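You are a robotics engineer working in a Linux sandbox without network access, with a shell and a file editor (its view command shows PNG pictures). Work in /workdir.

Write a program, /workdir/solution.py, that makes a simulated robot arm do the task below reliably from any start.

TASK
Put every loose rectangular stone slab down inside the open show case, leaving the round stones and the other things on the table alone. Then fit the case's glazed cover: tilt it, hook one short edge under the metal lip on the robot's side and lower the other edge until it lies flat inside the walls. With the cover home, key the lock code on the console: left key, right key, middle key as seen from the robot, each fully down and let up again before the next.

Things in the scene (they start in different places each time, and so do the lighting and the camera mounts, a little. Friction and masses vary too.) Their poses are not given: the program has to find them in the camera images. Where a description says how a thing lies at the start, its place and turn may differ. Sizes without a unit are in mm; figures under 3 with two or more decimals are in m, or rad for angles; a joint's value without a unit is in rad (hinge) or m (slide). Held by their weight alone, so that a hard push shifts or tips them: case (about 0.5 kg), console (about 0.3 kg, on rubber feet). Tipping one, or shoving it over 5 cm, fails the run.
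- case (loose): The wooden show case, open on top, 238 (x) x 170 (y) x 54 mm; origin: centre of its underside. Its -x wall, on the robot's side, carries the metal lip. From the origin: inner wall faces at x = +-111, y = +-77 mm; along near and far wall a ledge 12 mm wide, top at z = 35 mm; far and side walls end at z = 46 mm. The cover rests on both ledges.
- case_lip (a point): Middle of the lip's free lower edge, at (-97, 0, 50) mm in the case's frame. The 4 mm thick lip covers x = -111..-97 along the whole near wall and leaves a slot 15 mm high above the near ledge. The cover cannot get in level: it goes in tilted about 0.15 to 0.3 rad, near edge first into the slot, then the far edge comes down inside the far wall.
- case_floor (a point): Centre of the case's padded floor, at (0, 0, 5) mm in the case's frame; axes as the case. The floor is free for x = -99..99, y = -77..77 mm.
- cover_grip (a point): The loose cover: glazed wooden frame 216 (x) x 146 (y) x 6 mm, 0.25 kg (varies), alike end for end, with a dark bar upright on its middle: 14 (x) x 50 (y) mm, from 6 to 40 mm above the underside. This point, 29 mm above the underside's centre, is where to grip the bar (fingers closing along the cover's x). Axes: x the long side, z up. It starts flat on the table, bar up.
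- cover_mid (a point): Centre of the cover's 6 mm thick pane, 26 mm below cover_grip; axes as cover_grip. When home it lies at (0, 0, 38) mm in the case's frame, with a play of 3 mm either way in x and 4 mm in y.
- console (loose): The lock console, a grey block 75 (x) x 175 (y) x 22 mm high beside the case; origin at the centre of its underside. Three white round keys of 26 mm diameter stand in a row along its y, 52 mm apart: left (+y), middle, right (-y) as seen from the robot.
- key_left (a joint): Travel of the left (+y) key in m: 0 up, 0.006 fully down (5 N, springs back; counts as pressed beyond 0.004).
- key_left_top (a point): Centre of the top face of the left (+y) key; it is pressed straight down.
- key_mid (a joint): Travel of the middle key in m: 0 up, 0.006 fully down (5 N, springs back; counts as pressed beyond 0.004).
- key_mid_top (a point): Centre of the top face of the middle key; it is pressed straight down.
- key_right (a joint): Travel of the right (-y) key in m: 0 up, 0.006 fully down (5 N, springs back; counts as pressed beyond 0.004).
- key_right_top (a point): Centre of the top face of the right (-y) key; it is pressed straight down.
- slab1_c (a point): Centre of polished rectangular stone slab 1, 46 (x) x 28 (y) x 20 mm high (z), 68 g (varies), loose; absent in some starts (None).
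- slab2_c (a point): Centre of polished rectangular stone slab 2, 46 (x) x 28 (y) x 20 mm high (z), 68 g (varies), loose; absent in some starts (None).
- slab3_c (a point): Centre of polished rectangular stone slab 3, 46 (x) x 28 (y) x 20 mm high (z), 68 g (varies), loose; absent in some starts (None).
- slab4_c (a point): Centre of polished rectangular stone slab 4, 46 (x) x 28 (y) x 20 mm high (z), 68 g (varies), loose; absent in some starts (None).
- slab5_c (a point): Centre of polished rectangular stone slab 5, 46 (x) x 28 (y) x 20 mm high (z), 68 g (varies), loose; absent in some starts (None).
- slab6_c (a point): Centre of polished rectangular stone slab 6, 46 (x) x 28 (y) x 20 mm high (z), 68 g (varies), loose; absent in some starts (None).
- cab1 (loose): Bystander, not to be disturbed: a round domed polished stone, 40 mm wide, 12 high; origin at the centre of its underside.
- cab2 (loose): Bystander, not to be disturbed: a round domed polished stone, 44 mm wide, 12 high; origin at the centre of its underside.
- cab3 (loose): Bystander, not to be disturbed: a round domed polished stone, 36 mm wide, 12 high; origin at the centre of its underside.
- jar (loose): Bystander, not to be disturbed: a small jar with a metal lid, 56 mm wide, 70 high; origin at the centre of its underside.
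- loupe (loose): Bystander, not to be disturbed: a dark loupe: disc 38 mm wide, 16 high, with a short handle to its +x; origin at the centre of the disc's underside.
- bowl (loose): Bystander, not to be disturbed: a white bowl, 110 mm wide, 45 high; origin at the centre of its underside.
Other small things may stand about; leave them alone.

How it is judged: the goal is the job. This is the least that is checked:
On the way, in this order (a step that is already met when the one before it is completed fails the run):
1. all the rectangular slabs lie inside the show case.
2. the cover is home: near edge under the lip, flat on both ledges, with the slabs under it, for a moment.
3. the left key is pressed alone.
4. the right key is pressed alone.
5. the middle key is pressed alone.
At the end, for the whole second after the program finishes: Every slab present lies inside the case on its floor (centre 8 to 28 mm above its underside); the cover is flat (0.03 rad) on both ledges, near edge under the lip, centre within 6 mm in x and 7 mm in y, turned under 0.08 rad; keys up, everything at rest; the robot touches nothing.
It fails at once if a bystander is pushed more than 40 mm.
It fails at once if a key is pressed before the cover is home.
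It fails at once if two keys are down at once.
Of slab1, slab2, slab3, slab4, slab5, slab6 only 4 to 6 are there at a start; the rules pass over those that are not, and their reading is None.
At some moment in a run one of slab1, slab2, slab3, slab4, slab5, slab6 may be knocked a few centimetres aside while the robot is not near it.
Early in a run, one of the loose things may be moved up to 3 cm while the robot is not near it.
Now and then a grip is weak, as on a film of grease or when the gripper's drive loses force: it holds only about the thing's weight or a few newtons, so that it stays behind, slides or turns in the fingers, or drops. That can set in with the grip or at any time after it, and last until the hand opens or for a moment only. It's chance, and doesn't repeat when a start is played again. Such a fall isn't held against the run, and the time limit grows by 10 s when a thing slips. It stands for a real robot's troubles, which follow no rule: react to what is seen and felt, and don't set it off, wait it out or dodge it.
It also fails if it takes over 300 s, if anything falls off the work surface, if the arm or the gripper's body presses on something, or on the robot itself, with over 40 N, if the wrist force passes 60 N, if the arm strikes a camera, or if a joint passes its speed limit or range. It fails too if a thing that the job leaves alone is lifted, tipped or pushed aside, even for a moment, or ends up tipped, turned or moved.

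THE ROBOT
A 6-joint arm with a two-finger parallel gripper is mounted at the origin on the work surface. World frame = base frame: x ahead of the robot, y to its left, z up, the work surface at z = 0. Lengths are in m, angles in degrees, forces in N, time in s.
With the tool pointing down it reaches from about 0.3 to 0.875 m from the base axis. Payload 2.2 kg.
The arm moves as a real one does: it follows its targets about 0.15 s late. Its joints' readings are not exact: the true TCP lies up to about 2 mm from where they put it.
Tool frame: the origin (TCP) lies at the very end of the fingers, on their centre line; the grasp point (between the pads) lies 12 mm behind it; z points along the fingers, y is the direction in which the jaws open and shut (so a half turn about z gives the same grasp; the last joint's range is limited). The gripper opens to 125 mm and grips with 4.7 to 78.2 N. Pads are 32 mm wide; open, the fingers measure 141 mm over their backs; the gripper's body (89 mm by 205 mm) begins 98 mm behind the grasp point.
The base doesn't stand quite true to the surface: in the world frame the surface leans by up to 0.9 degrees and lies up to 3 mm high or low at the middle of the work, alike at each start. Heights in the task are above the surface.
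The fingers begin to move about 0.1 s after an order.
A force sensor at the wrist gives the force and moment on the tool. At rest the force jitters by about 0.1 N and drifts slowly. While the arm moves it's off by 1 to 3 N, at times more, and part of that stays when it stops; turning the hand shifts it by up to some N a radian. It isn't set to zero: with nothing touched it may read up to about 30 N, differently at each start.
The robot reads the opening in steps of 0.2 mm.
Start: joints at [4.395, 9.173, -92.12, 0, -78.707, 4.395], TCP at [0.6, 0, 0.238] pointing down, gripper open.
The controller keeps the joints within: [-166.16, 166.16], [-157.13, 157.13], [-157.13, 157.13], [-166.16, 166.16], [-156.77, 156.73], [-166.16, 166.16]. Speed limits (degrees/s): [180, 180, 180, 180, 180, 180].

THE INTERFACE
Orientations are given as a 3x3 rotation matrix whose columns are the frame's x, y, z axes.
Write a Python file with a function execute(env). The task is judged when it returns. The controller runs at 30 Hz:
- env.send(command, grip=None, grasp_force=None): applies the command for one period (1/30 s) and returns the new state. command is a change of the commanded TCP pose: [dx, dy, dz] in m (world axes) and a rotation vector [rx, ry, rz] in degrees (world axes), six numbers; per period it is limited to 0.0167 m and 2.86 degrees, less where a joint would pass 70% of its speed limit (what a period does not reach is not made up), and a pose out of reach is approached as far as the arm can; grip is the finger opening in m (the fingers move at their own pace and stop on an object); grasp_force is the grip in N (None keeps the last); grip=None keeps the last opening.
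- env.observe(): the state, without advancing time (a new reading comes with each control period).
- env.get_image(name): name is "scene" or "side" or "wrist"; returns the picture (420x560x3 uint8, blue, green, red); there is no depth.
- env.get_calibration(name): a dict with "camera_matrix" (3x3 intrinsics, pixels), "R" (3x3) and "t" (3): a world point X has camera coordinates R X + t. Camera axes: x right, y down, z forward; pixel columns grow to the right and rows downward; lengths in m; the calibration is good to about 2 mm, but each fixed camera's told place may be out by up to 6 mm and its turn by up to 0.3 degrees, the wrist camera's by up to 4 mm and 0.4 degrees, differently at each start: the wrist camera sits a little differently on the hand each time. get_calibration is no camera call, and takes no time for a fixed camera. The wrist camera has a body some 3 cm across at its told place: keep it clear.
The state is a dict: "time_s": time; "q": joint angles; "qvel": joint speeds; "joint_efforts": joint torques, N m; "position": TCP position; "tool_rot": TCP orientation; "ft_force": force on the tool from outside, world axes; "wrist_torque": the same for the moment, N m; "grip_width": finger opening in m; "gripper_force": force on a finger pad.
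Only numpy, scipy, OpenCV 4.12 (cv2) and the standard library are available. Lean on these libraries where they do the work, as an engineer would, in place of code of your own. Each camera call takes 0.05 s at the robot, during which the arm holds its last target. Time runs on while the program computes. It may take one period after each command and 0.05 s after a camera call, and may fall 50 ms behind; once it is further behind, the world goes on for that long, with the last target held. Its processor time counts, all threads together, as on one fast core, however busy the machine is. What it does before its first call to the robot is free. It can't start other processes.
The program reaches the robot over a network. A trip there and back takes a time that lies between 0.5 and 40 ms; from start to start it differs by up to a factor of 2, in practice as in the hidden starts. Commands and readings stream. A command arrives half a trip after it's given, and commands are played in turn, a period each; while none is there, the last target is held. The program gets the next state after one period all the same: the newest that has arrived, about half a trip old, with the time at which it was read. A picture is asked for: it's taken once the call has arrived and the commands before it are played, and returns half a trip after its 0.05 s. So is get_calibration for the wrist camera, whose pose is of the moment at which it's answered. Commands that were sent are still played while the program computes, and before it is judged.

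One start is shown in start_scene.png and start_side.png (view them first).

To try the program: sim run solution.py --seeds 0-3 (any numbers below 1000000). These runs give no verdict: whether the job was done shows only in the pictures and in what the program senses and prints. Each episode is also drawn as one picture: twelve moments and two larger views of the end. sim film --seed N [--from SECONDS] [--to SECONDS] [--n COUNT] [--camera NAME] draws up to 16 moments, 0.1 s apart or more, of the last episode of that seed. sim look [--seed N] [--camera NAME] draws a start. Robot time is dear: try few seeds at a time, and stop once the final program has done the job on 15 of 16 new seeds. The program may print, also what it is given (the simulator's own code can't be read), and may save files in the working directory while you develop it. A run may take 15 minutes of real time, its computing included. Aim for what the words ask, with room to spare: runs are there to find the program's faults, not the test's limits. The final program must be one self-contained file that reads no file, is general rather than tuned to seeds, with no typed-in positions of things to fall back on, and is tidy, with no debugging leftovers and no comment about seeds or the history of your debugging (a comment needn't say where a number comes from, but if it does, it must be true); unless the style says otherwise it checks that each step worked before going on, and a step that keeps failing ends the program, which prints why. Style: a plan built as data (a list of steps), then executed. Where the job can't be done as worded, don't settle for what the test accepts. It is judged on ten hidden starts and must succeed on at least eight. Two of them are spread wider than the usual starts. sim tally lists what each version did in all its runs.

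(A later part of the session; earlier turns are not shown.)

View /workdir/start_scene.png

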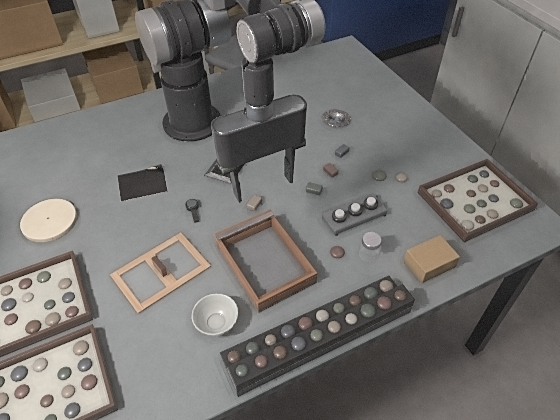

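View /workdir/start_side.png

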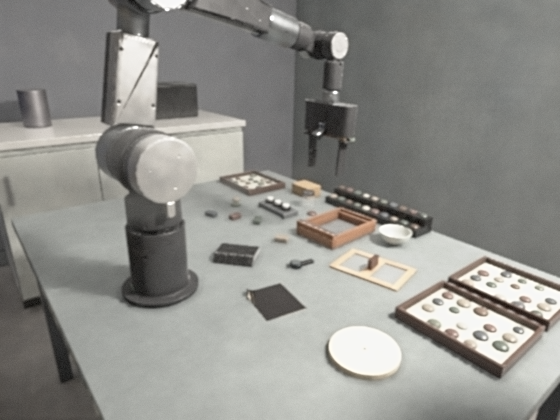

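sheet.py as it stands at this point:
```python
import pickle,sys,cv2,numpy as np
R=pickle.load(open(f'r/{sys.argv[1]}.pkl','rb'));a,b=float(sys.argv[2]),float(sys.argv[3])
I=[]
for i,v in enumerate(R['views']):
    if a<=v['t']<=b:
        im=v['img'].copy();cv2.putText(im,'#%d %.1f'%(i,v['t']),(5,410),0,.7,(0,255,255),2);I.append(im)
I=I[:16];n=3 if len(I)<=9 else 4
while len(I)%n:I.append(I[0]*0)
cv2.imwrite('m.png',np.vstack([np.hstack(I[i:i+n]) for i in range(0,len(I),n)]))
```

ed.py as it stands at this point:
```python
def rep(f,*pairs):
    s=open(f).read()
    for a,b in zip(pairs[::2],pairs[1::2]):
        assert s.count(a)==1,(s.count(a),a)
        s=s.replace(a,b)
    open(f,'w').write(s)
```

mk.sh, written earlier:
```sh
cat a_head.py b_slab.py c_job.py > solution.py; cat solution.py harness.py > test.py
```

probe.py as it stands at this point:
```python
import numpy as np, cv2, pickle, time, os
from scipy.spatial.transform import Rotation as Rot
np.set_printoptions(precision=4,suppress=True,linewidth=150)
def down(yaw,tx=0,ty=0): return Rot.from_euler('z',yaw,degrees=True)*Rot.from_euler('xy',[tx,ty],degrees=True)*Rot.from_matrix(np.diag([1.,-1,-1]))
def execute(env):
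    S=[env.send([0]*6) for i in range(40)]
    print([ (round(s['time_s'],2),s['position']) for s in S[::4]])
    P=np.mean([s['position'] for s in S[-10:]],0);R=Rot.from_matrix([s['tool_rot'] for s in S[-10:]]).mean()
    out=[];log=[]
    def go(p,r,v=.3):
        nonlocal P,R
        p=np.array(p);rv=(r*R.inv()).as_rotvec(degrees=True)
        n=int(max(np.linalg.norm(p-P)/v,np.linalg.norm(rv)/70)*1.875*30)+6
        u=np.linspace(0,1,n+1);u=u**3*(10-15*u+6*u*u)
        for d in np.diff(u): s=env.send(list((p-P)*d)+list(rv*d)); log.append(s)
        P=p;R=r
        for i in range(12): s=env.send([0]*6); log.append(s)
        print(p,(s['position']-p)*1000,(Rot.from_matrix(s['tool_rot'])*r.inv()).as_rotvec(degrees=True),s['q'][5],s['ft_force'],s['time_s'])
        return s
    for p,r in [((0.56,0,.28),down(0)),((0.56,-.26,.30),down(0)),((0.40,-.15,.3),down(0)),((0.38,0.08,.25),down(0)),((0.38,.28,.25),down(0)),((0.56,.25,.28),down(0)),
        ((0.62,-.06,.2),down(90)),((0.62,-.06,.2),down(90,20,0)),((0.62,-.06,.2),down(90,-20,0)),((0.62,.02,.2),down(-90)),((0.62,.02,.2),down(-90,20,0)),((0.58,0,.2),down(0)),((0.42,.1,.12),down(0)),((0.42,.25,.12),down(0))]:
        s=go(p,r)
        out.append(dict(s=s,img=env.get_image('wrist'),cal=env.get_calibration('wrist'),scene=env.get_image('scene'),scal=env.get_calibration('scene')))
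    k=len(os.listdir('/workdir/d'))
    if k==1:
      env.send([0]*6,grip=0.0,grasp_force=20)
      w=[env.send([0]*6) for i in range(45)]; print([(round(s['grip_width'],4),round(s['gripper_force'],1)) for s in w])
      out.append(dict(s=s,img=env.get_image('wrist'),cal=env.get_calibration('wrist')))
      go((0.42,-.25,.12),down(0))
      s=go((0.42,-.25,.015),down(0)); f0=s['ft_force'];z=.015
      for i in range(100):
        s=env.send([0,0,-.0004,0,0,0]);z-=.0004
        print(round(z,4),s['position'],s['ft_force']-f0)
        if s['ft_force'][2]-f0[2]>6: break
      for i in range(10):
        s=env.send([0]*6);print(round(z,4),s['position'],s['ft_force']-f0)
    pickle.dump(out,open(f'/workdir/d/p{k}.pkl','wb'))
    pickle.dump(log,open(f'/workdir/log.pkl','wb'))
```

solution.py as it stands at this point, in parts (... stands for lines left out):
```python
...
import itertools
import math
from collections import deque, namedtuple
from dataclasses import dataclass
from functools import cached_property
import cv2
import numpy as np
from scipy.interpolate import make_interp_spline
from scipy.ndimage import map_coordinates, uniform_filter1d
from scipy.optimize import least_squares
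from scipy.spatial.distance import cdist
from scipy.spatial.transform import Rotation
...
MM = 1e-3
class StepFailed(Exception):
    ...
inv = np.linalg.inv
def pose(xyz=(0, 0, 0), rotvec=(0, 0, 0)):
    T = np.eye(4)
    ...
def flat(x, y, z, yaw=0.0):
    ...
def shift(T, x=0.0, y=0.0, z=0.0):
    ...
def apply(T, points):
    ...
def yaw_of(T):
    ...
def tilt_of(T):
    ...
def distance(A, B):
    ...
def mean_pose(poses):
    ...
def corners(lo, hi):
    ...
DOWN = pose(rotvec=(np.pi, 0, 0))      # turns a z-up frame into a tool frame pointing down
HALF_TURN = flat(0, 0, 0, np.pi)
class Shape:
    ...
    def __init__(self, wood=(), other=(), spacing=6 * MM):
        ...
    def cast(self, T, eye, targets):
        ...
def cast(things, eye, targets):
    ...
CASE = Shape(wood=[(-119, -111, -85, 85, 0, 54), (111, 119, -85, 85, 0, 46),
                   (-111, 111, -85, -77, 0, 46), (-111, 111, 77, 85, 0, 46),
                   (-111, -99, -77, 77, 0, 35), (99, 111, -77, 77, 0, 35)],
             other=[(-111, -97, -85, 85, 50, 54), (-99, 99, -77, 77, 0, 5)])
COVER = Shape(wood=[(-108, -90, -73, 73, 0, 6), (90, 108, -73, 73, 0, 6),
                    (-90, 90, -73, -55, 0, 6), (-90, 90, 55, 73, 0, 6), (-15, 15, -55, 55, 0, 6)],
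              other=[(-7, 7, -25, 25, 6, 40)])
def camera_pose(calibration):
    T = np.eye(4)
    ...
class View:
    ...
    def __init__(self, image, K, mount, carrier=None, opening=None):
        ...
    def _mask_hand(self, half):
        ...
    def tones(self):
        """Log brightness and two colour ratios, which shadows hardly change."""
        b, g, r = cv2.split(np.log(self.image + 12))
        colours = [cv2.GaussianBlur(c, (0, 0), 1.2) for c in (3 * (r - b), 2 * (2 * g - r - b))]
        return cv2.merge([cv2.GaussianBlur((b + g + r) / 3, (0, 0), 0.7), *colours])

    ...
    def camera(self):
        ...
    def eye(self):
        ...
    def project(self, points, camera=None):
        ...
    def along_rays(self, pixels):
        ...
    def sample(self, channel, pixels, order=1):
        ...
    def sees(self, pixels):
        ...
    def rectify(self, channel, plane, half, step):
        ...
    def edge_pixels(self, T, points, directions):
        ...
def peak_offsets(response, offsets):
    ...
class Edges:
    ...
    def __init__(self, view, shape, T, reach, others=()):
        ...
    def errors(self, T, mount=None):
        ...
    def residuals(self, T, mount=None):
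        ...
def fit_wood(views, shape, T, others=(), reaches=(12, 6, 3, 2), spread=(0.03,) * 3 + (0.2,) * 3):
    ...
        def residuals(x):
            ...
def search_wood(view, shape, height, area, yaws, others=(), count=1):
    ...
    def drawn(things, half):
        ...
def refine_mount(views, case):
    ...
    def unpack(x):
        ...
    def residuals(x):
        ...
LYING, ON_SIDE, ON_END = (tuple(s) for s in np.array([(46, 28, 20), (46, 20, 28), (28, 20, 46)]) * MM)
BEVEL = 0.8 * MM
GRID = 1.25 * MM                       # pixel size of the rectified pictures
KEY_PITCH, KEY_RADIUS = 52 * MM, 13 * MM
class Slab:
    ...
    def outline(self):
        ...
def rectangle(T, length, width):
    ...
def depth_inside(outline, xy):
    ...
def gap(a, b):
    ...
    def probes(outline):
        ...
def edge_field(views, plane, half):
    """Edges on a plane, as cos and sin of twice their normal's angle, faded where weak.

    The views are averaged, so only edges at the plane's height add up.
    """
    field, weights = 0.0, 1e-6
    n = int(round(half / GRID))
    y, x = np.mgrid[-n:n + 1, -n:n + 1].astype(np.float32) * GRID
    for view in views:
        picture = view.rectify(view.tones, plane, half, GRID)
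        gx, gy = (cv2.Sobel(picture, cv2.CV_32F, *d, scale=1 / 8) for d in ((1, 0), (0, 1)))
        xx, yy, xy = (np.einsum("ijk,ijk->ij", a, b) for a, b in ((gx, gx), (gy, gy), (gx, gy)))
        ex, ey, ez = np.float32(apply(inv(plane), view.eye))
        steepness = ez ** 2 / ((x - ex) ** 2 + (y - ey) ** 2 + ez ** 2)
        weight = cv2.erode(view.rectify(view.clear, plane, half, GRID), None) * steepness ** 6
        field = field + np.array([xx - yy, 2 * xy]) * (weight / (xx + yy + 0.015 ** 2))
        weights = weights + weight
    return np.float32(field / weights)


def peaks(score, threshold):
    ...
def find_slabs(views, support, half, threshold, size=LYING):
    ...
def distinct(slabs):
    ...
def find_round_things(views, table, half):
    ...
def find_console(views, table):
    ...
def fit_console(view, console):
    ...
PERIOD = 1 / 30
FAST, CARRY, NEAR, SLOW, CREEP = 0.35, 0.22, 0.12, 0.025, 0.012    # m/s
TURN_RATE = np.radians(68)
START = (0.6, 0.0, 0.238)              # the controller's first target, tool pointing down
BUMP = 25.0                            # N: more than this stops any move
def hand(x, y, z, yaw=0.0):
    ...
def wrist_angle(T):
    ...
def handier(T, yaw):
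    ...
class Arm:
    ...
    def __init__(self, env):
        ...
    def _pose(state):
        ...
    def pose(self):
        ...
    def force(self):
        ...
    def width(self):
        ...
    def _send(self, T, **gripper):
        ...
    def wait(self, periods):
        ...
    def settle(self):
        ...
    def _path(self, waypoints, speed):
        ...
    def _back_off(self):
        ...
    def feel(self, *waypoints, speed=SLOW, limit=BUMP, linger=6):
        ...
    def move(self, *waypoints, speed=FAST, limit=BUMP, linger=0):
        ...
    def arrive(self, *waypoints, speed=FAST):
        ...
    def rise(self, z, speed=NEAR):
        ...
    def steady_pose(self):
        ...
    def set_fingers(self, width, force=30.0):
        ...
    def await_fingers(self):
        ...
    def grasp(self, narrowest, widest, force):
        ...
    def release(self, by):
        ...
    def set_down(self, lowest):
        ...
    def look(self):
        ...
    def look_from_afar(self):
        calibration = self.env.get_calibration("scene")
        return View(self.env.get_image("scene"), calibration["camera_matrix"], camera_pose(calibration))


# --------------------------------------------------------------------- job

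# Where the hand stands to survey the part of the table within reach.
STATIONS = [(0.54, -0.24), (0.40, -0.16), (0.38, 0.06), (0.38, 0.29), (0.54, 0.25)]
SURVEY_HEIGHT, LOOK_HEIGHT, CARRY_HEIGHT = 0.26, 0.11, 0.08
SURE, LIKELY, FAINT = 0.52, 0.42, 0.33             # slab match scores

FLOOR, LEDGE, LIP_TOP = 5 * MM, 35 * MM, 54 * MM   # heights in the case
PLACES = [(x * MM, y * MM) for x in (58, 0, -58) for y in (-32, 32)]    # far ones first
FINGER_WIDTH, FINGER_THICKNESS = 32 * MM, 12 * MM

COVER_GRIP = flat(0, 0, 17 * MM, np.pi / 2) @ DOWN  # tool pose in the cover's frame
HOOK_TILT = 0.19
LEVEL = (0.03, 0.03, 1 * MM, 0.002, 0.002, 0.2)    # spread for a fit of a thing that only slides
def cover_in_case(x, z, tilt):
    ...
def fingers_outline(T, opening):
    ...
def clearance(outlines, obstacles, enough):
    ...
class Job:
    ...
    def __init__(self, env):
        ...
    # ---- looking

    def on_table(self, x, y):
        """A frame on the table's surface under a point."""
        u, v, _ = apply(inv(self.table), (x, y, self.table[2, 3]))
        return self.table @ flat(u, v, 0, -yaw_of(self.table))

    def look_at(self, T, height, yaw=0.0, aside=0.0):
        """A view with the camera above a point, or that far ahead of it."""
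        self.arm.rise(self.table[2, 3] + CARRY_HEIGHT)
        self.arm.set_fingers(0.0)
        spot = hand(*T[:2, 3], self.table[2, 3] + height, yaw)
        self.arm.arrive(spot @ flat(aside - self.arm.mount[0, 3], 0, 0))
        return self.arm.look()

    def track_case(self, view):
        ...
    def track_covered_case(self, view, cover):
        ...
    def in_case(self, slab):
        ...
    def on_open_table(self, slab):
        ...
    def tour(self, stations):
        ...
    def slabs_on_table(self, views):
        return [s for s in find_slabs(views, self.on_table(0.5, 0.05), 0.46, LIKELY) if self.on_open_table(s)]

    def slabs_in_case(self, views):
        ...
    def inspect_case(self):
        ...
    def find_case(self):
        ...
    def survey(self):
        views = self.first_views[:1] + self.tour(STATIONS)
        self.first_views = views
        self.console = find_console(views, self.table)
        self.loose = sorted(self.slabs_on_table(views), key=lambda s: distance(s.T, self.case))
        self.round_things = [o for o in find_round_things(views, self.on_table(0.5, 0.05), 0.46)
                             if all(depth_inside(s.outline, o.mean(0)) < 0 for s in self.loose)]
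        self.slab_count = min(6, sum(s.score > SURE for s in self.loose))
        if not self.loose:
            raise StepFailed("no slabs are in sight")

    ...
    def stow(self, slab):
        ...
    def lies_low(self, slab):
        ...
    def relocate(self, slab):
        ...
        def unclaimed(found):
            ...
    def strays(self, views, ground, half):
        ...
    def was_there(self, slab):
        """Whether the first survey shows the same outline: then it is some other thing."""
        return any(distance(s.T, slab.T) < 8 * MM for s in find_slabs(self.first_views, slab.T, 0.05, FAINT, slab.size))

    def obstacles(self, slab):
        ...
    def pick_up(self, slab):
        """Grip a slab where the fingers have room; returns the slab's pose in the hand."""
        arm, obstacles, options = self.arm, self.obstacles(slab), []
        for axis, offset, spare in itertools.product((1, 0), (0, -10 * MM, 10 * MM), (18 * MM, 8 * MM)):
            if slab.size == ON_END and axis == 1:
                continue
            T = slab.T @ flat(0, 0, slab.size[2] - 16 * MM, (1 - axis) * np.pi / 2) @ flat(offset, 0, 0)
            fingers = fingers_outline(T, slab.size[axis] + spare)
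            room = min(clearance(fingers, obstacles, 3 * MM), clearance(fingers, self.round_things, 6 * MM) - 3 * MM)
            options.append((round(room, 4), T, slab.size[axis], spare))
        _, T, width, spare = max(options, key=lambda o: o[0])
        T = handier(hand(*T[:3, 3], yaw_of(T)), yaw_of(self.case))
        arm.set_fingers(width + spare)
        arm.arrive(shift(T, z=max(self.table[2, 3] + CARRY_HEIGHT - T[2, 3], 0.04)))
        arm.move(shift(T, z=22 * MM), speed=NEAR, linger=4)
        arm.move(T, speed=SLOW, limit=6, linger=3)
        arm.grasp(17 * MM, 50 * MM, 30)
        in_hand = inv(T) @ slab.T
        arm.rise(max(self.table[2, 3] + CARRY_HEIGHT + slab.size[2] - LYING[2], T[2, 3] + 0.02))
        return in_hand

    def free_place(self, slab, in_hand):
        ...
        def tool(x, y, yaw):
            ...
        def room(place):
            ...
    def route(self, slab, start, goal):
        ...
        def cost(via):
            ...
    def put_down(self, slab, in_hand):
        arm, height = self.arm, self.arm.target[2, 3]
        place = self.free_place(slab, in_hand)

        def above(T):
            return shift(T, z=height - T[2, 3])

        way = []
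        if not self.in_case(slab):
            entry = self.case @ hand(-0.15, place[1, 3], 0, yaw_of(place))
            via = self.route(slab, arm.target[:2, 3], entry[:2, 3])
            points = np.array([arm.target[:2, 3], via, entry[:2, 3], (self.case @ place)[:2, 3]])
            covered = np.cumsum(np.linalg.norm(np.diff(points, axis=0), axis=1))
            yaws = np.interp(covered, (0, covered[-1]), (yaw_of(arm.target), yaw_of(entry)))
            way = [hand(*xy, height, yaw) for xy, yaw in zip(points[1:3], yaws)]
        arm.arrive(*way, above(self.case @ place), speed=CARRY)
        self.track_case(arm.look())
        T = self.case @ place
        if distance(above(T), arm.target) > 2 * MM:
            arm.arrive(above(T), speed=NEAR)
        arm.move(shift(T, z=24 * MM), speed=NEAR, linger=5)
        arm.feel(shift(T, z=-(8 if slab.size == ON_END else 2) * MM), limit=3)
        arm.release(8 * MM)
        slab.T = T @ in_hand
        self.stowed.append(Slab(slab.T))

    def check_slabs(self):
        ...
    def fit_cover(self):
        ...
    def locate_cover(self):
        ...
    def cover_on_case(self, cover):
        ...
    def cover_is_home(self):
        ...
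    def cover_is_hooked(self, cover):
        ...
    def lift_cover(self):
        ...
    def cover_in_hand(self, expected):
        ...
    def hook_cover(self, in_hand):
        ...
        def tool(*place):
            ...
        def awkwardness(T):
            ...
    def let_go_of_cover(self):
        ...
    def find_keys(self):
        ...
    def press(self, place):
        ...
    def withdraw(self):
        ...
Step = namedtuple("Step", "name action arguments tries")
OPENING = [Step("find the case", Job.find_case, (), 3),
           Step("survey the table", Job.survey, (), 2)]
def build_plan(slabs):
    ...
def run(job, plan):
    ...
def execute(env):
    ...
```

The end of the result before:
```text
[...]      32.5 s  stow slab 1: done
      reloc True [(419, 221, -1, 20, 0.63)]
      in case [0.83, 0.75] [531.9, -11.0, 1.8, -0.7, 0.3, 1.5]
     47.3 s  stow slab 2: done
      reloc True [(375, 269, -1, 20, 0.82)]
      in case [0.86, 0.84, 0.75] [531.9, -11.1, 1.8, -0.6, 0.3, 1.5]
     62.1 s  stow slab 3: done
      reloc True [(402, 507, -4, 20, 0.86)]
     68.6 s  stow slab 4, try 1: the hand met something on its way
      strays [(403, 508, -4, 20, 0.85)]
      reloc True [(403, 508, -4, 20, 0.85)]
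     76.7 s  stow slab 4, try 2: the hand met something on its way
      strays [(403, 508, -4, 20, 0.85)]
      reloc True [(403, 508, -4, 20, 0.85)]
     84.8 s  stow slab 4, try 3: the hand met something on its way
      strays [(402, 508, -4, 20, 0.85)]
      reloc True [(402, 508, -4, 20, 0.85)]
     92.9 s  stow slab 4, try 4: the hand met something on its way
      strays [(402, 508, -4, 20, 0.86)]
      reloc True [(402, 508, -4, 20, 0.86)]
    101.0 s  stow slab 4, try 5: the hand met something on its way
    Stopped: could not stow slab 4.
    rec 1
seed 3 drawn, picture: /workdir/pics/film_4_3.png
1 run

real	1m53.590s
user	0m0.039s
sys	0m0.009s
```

```bash
cd /workdir; python3 sheet.py 1 0 66
```

View /workdir/m.png

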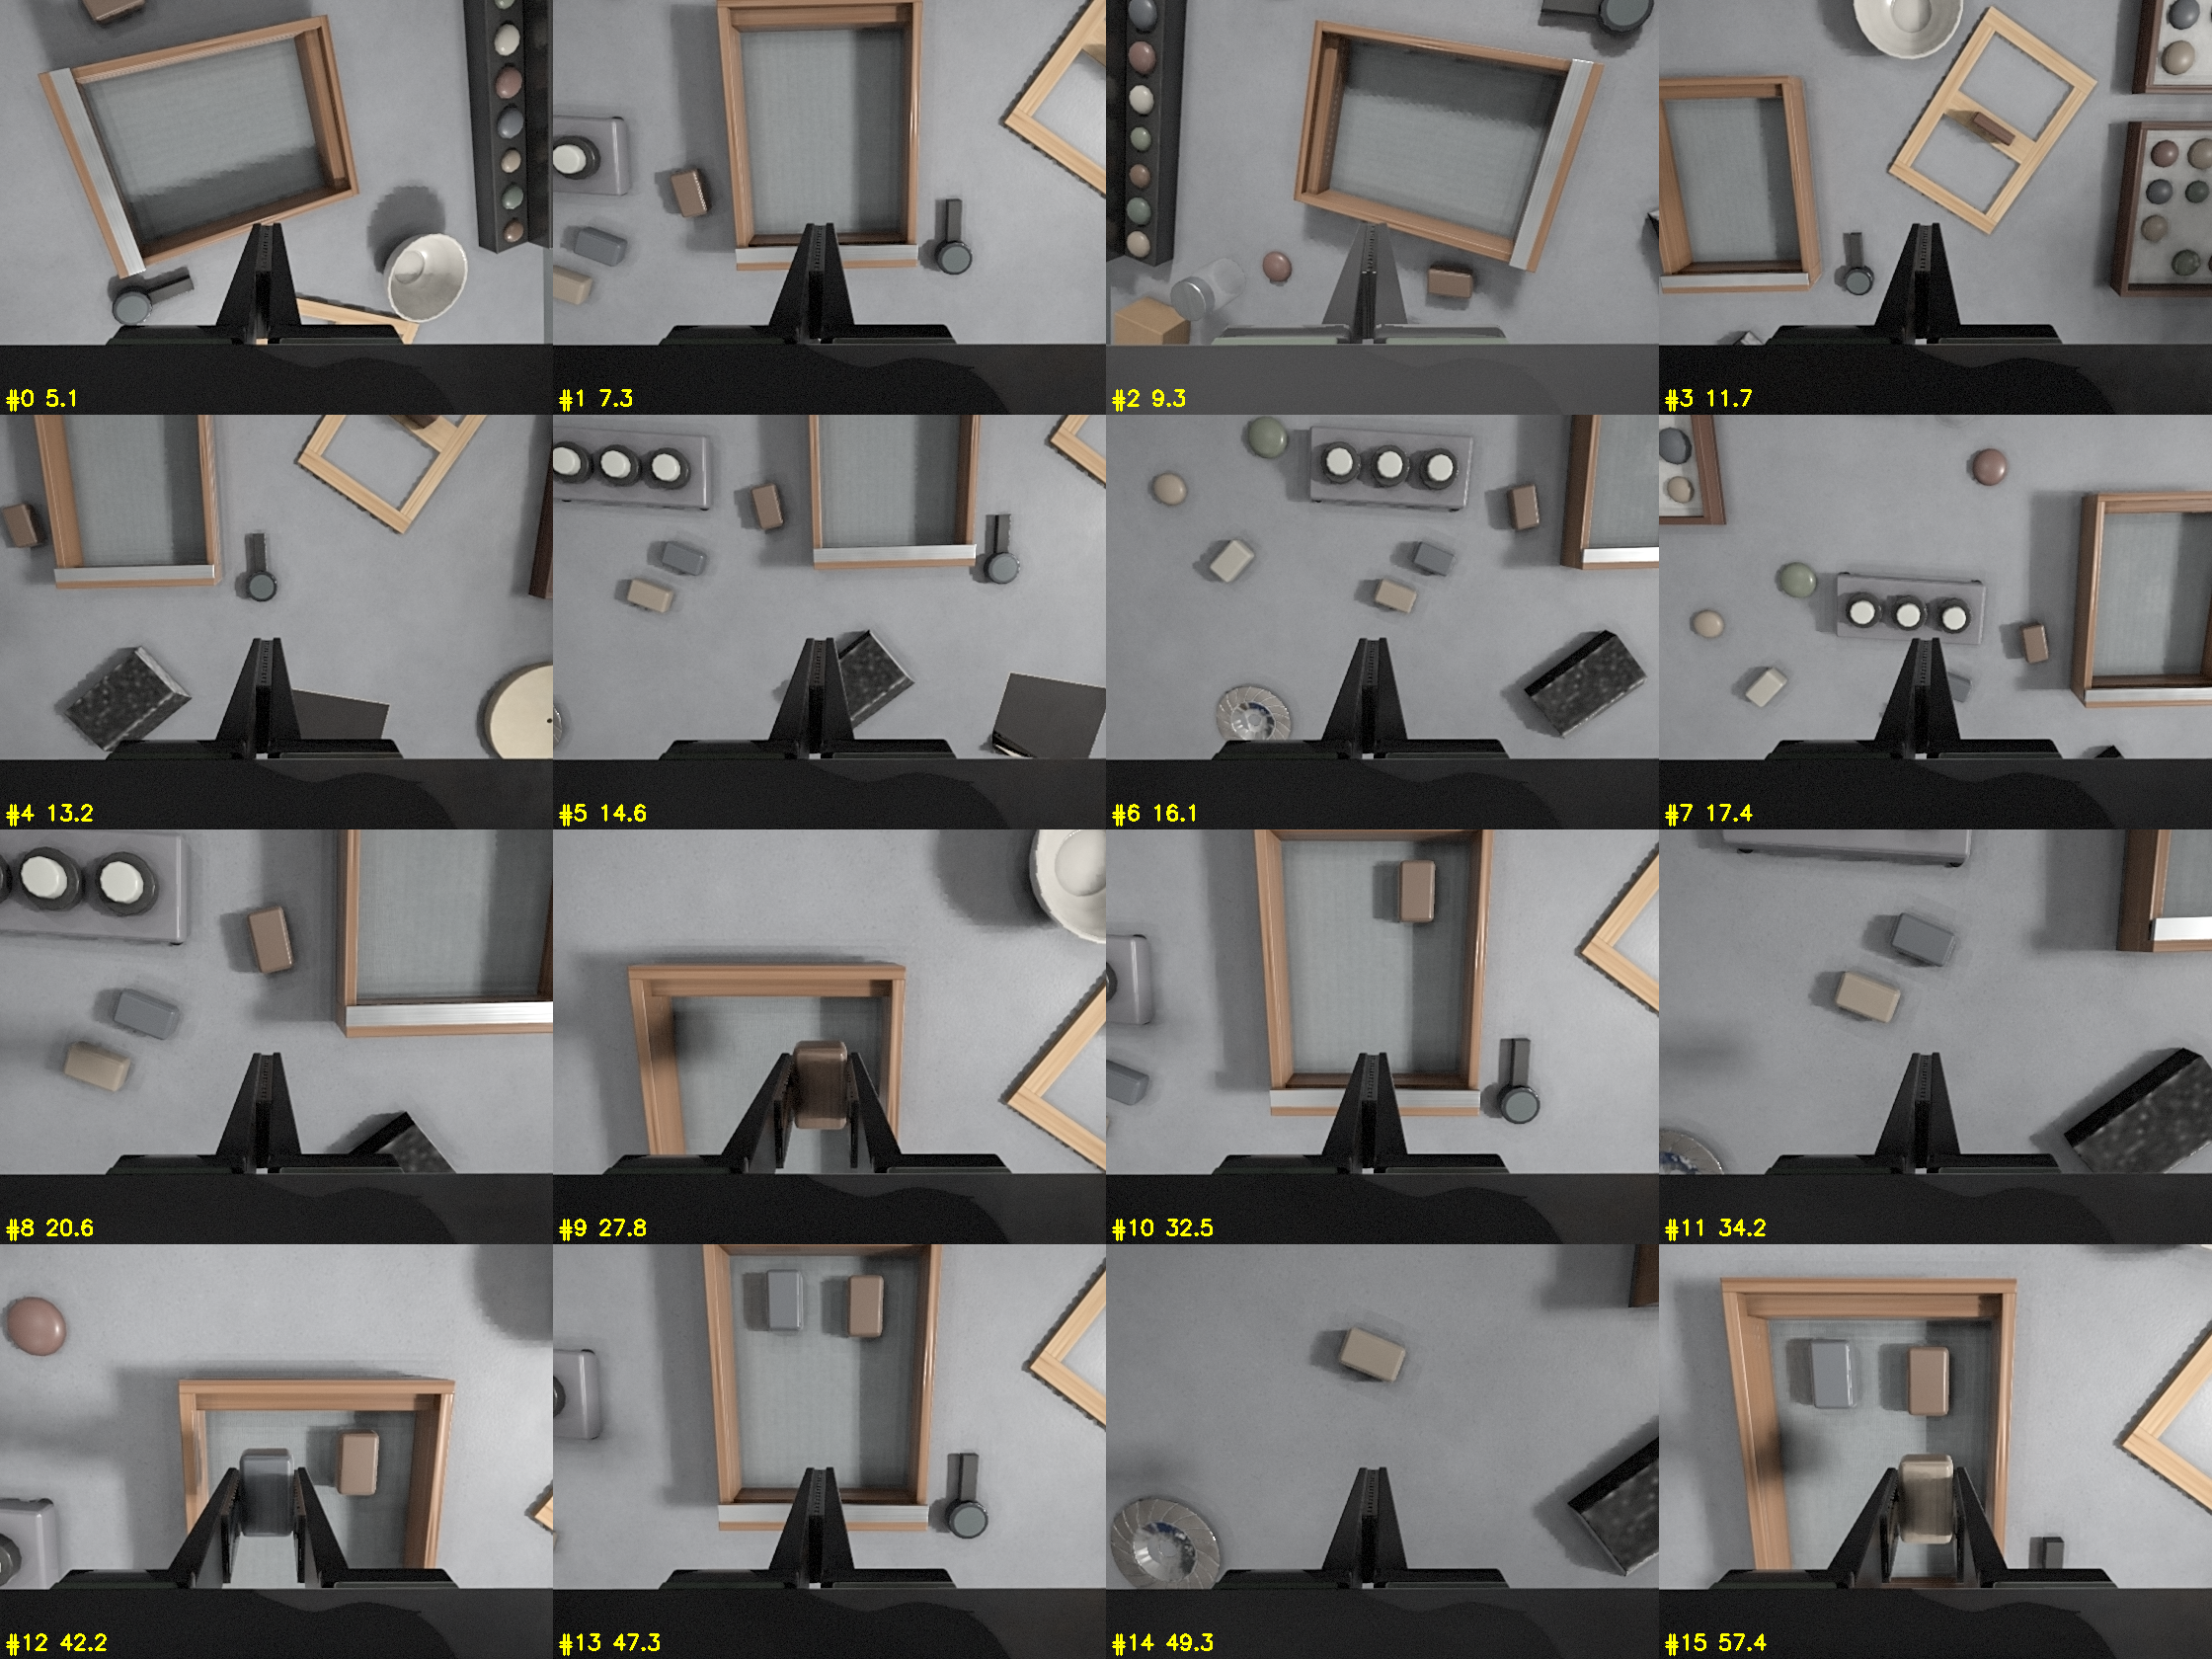

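```bash
cd /workdir; cat > t4.py <<'E'
exec(open('t_util.py').read())
src=open('solution.py').read()
def toolT(s):
    T=np.eye(4);T[:3,:3]=s['tool_rot'];T[:3,3]=s['position'];return T
def load(k):
    D=pickle.load(open(f'd/p{k}.pkl','rb'))[:14]
    M=mean_pose([inv(toolT(d['s']))@camera_pose(d['cal']) for d in D])
    return [View(d['img'],d['cal']['camera_matrix'],M@(pose((.0012,-.0015,0),np.radians([.16,.19,-.17])) if k else np.eye(4)),camera_pose(d['cal'])@inv(M),0.125) for d in D]
for fl,g in ((.015,(3,2)),(.010,(3,2)),(.007,(3,2)),(.015,(5,4)),(.010,(5,4))):
  exec(src.replace('0.015 ** 2',f'{fl} ** 2').replace('3 * (r - b), 2 * (2',f'{g[0]} * (r - b), {g[1]} * (2'))
  print(fl,g)
  for V,n,cl in ((load(0)[:6],6,load(0)[7]),(load(1)[:6],5,load(1)[12]),(rec(0)[1][3:8],5,rec(0)[1][8]),(rec(1)[1][3:8],4,rec(1)[1][11])):
    print('  ',np.array([s.score for s in find_slabs(V,flat(.5,.1,.002),.45,.25)][:n+2]),np.array([s.score for s in find_slabs([cl],flat(*cl.eye[:2],.002),.22,.25)]))
E
python3 t4.py
```

```text
0.015 (3, 2)
   [0.83 0.72 0.7  0.68 0.67 0.6  0.39 0.38] [0.85 0.8  0.79 0.75 0.73]
   [0.83 0.77 0.7  0.61 0.61 0.33 0.31] [0.84 0.84 0.69]
   [0.82 0.77 0.73 0.71 0.68 0.42 0.42] [0.83 0.79 0.37 0.36 0.25]
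   [0.76 0.75 0.73 0.57 0.34 0.33] [0.85 0.62]
0.01 (3, 2)
   [0.81 0.69 0.68 0.67 0.66 0.62 0.38 0.38] [0.84 0.77 0.77 0.72 0.72]
   [0.82 0.76 0.68 0.62 0.62 0.41 0.28] [0.82 0.81 0.68]
   [0.81 0.76 0.72 0.7  0.69 0.42 0.42] [0.82 0.79 0.37 0.36 0.26 0.26]
   [0.74 0.73 0.7  0.62 0.34 0.33] [0.83 0.63]
0.007 (3, 2)
   [0.79 0.66 0.66 0.66 0.64 0.62 0.37 0.37] [0.82 0.75 0.74 0.7  0.7 ]
   [0.8  0.74 0.67 0.61 0.61 0.46 0.31] [0.8  0.78 0.66]
   [0.79 0.74 0.7  0.69 0.69 0.41 0.4 ] [0.8  0.77 0.36 0.35 0.27 0.26]
   [0.72 0.71 0.69 0.64 0.34 0.33] [0.81 0.62]
0.015 (5, 4)
   [0.8  0.69 0.67 0.67 0.65 0.64 0.39 0.39] [0.84 0.78 0.77 0.73 0.73]
   [0.8  0.75 0.7  0.68 0.64 0.33 0.28] [0.83 0.82 0.75]
   [0.8  0.74 0.71 0.71 0.7  0.42 0.4 ] [0.81 0.78 0.39 0.37 0.25]
   [0.73 0.72 0.71 0.58 0.36 0.34] [0.84 0.6 ]
0.01 (5, 4)
   [0.78 0.67 0.65 0.64 0.64 0.64 0.38 0.37] [0.82 0.75 0.74 0.72 0.7 ]
   [0.79 0.73 0.68 0.67 0.65 0.4  0.28] [0.81 0.79 0.73]
   [0.78 0.71 0.7  0.69 0.69 0.41 0.4 ] [0.79 0.76 0.38 0.37 0.26]
   [0.71 0.7  0.69 0.61 0.35 0.34] [0.81 0.61]
```

```bash
cd /workdir; python3 - <<'E'
from ed import rep
rep('a_head.py','3 * (r - b), 2 * (2','4 * (r - b), 3 * (2')
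rep('b_slab.py','0.015 ** 2','0.011 ** 2')
s=open('c_job.py').read().replace("self.on_table(0.5, 0.05), 0.46","*self.workspace()");open('c_job.py','w').write(s)
rep('c_job.py','0.52, 0.42, 0.33','0.52, 0.45, 0.33',
'(0.38, 0.06), (0.38, 0.29), (0.54, 0.25)]','(0.38, 0.08), (0.37, 0.36), (0.54, 0.30)]',
'''    def look_at(self''','''    def workspace(self):
        """Centre and half width of the square of table that the survey covers."""
        return self.on_table(0.5, 0.1), 0.54

    def look_at(self''',
'''        return any(distance(s.T, slab.T) < 8 * MM for s in find_slabs(self.first_views, slab.T, 0.05, FAINT, slab.size))
''','''        def seen(size, threshold, within):
            return any(distance(s.T, slab.T) < within for s in find_slabs(self.first_views, slab.T, 0.07, threshold, size))
        return seen(slab.size, FAINT, 8 * MM) and not seen(LYING, SURE, 30 * MM)
''',
'''        arm.move(shift(T, z=22 * MM), speed=NEAR, linger=4)
        arm.move(T, speed=SLOW, limit=6, linger=3)
        arm.grasp(17 * MM, 50 * MM, 30)
        in_hand = inv(T) @ slab.T
''','''        arm.move(shift(T, z=23 * MM), speed=NEAR, linger=4)
        if arm.feel(shift(T, z=-10 * MM if slab.size == LYING else 0.0), limit=4):
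            if arm.target[2, 3] > T[2, 3] + 8 * MM:
                raise StepFailed("a finger came down on something")
            arm.move(shift(arm.target, z=3 * MM), speed=SLOW, linger=3)
        arm.grasp(17 * MM, 50 * MM, 30)
        in_hand = inv(T) @ slab.T
''',
'''        arm.feel(shift(T, z=-(8 if slab.size == ON_END else 2) * MM), limit=3)''','''        arm.feel(shift(T, z=-8 * MM), limit=3)''',
)
E
sh mk.sh; time sim run test.py --seeds 3
```

```text
seed 3: ran (117.57 s, 6.43 s of it while the program computed)
  peaks (forces smoothed over 0.04 s; joint_speed as a share of its limit): {'wrist_N': 28.83, 'joint_speed': 0.56}
  printed:
     11.3 s  find the case: done
      table [(416, 460, -4, 20, 0.75), (375, 267, -1, 20, 0.73), (476, 125, 0, 20, 0.7), (419, 222, -1, 20, 0.62)]
     19.7 s  survey the table: done
      reloc True [(476, 125, 0, 20, 0.76)]
      in case [0.8] [531.9, -11.2, 1.9, -0.7, 0.3, 1.5]
     36.2 s  stow slab 1: done
      reloc True [(419, 221, -1, 20, 0.62)]
      in case [0.78, 0.76] [532.0, -11.0, 1.9, -0.7, 0.3, 1.5]
     51.3 s  stow slab 2: done
      reloc True [(375, 269, -1, 20, 0.8)]
      in case [0.82, 0.78, 0.75] [531.9, -11.1, 1.8, -0.6, 0.3, 1.5]
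     66.9 s  stow slab 3: done
      reloc True [(402, 507, -4, 20, 0.84)]
      in case [0.84, 0.82, 0.77, 0.75] [531.8, -11.0, 1.8, -0.6, 0.3, 1.5]
     83.3 s  stow slab 4: done
      table []
      in case [0.84, 0.82, 0.79, 0.75] [531.9, -11.3, 1.9, -0.5, 0.3, 1.5]
     94.3 s  check that every slab is in the case: done
      cover [58.1, -298.1, -1.7, 0.0, 0.2, -34.1]
      in hand 101.8 [0.6, 0.7, -0.7, -0.0, 0.0, 0.1] edge [-31.6, -238.2, 79.8, -0.0, 0.2, -34.0]
      in hand 103.9 [0.6, 0.7, -0.8, 0.0, 0.0, 0.1] edge [-86.6, -1.5, 67.4, 0.0, -10.9, -0.1]
      in hand 105.5 [0.6, 0.7, -0.8, 0.1, 0.0, 0.1] edge [-86.9, -0.0, 40.7, 0.1, -10.9, 0.0]
      in hand 107.3 [0.6, 0.7, -0.7, 0.1, 0.0, 0.1] edge [-107.1, -0.1, 43.8, -0.0, -10.9, -0.0]
      cover [-2.6, 0.1, 37.7, -0.2, 0.3, -0.0]
    112.2 s  fit the cover: done
    114.7 s  find the keys, try 1: the console is not in sight
    115.4 s  find the keys, try 2: the console is not in sight
    116.2 s  find the keys, try 3: the console is not in sight
    Stopped: could not find the keys.
    rec 2
seed 3 drawn, picture: /workdir/pics/film_5_3.png
1 run

real	1m50.214s
user	0m0.046s
sys	0m0.004s
```

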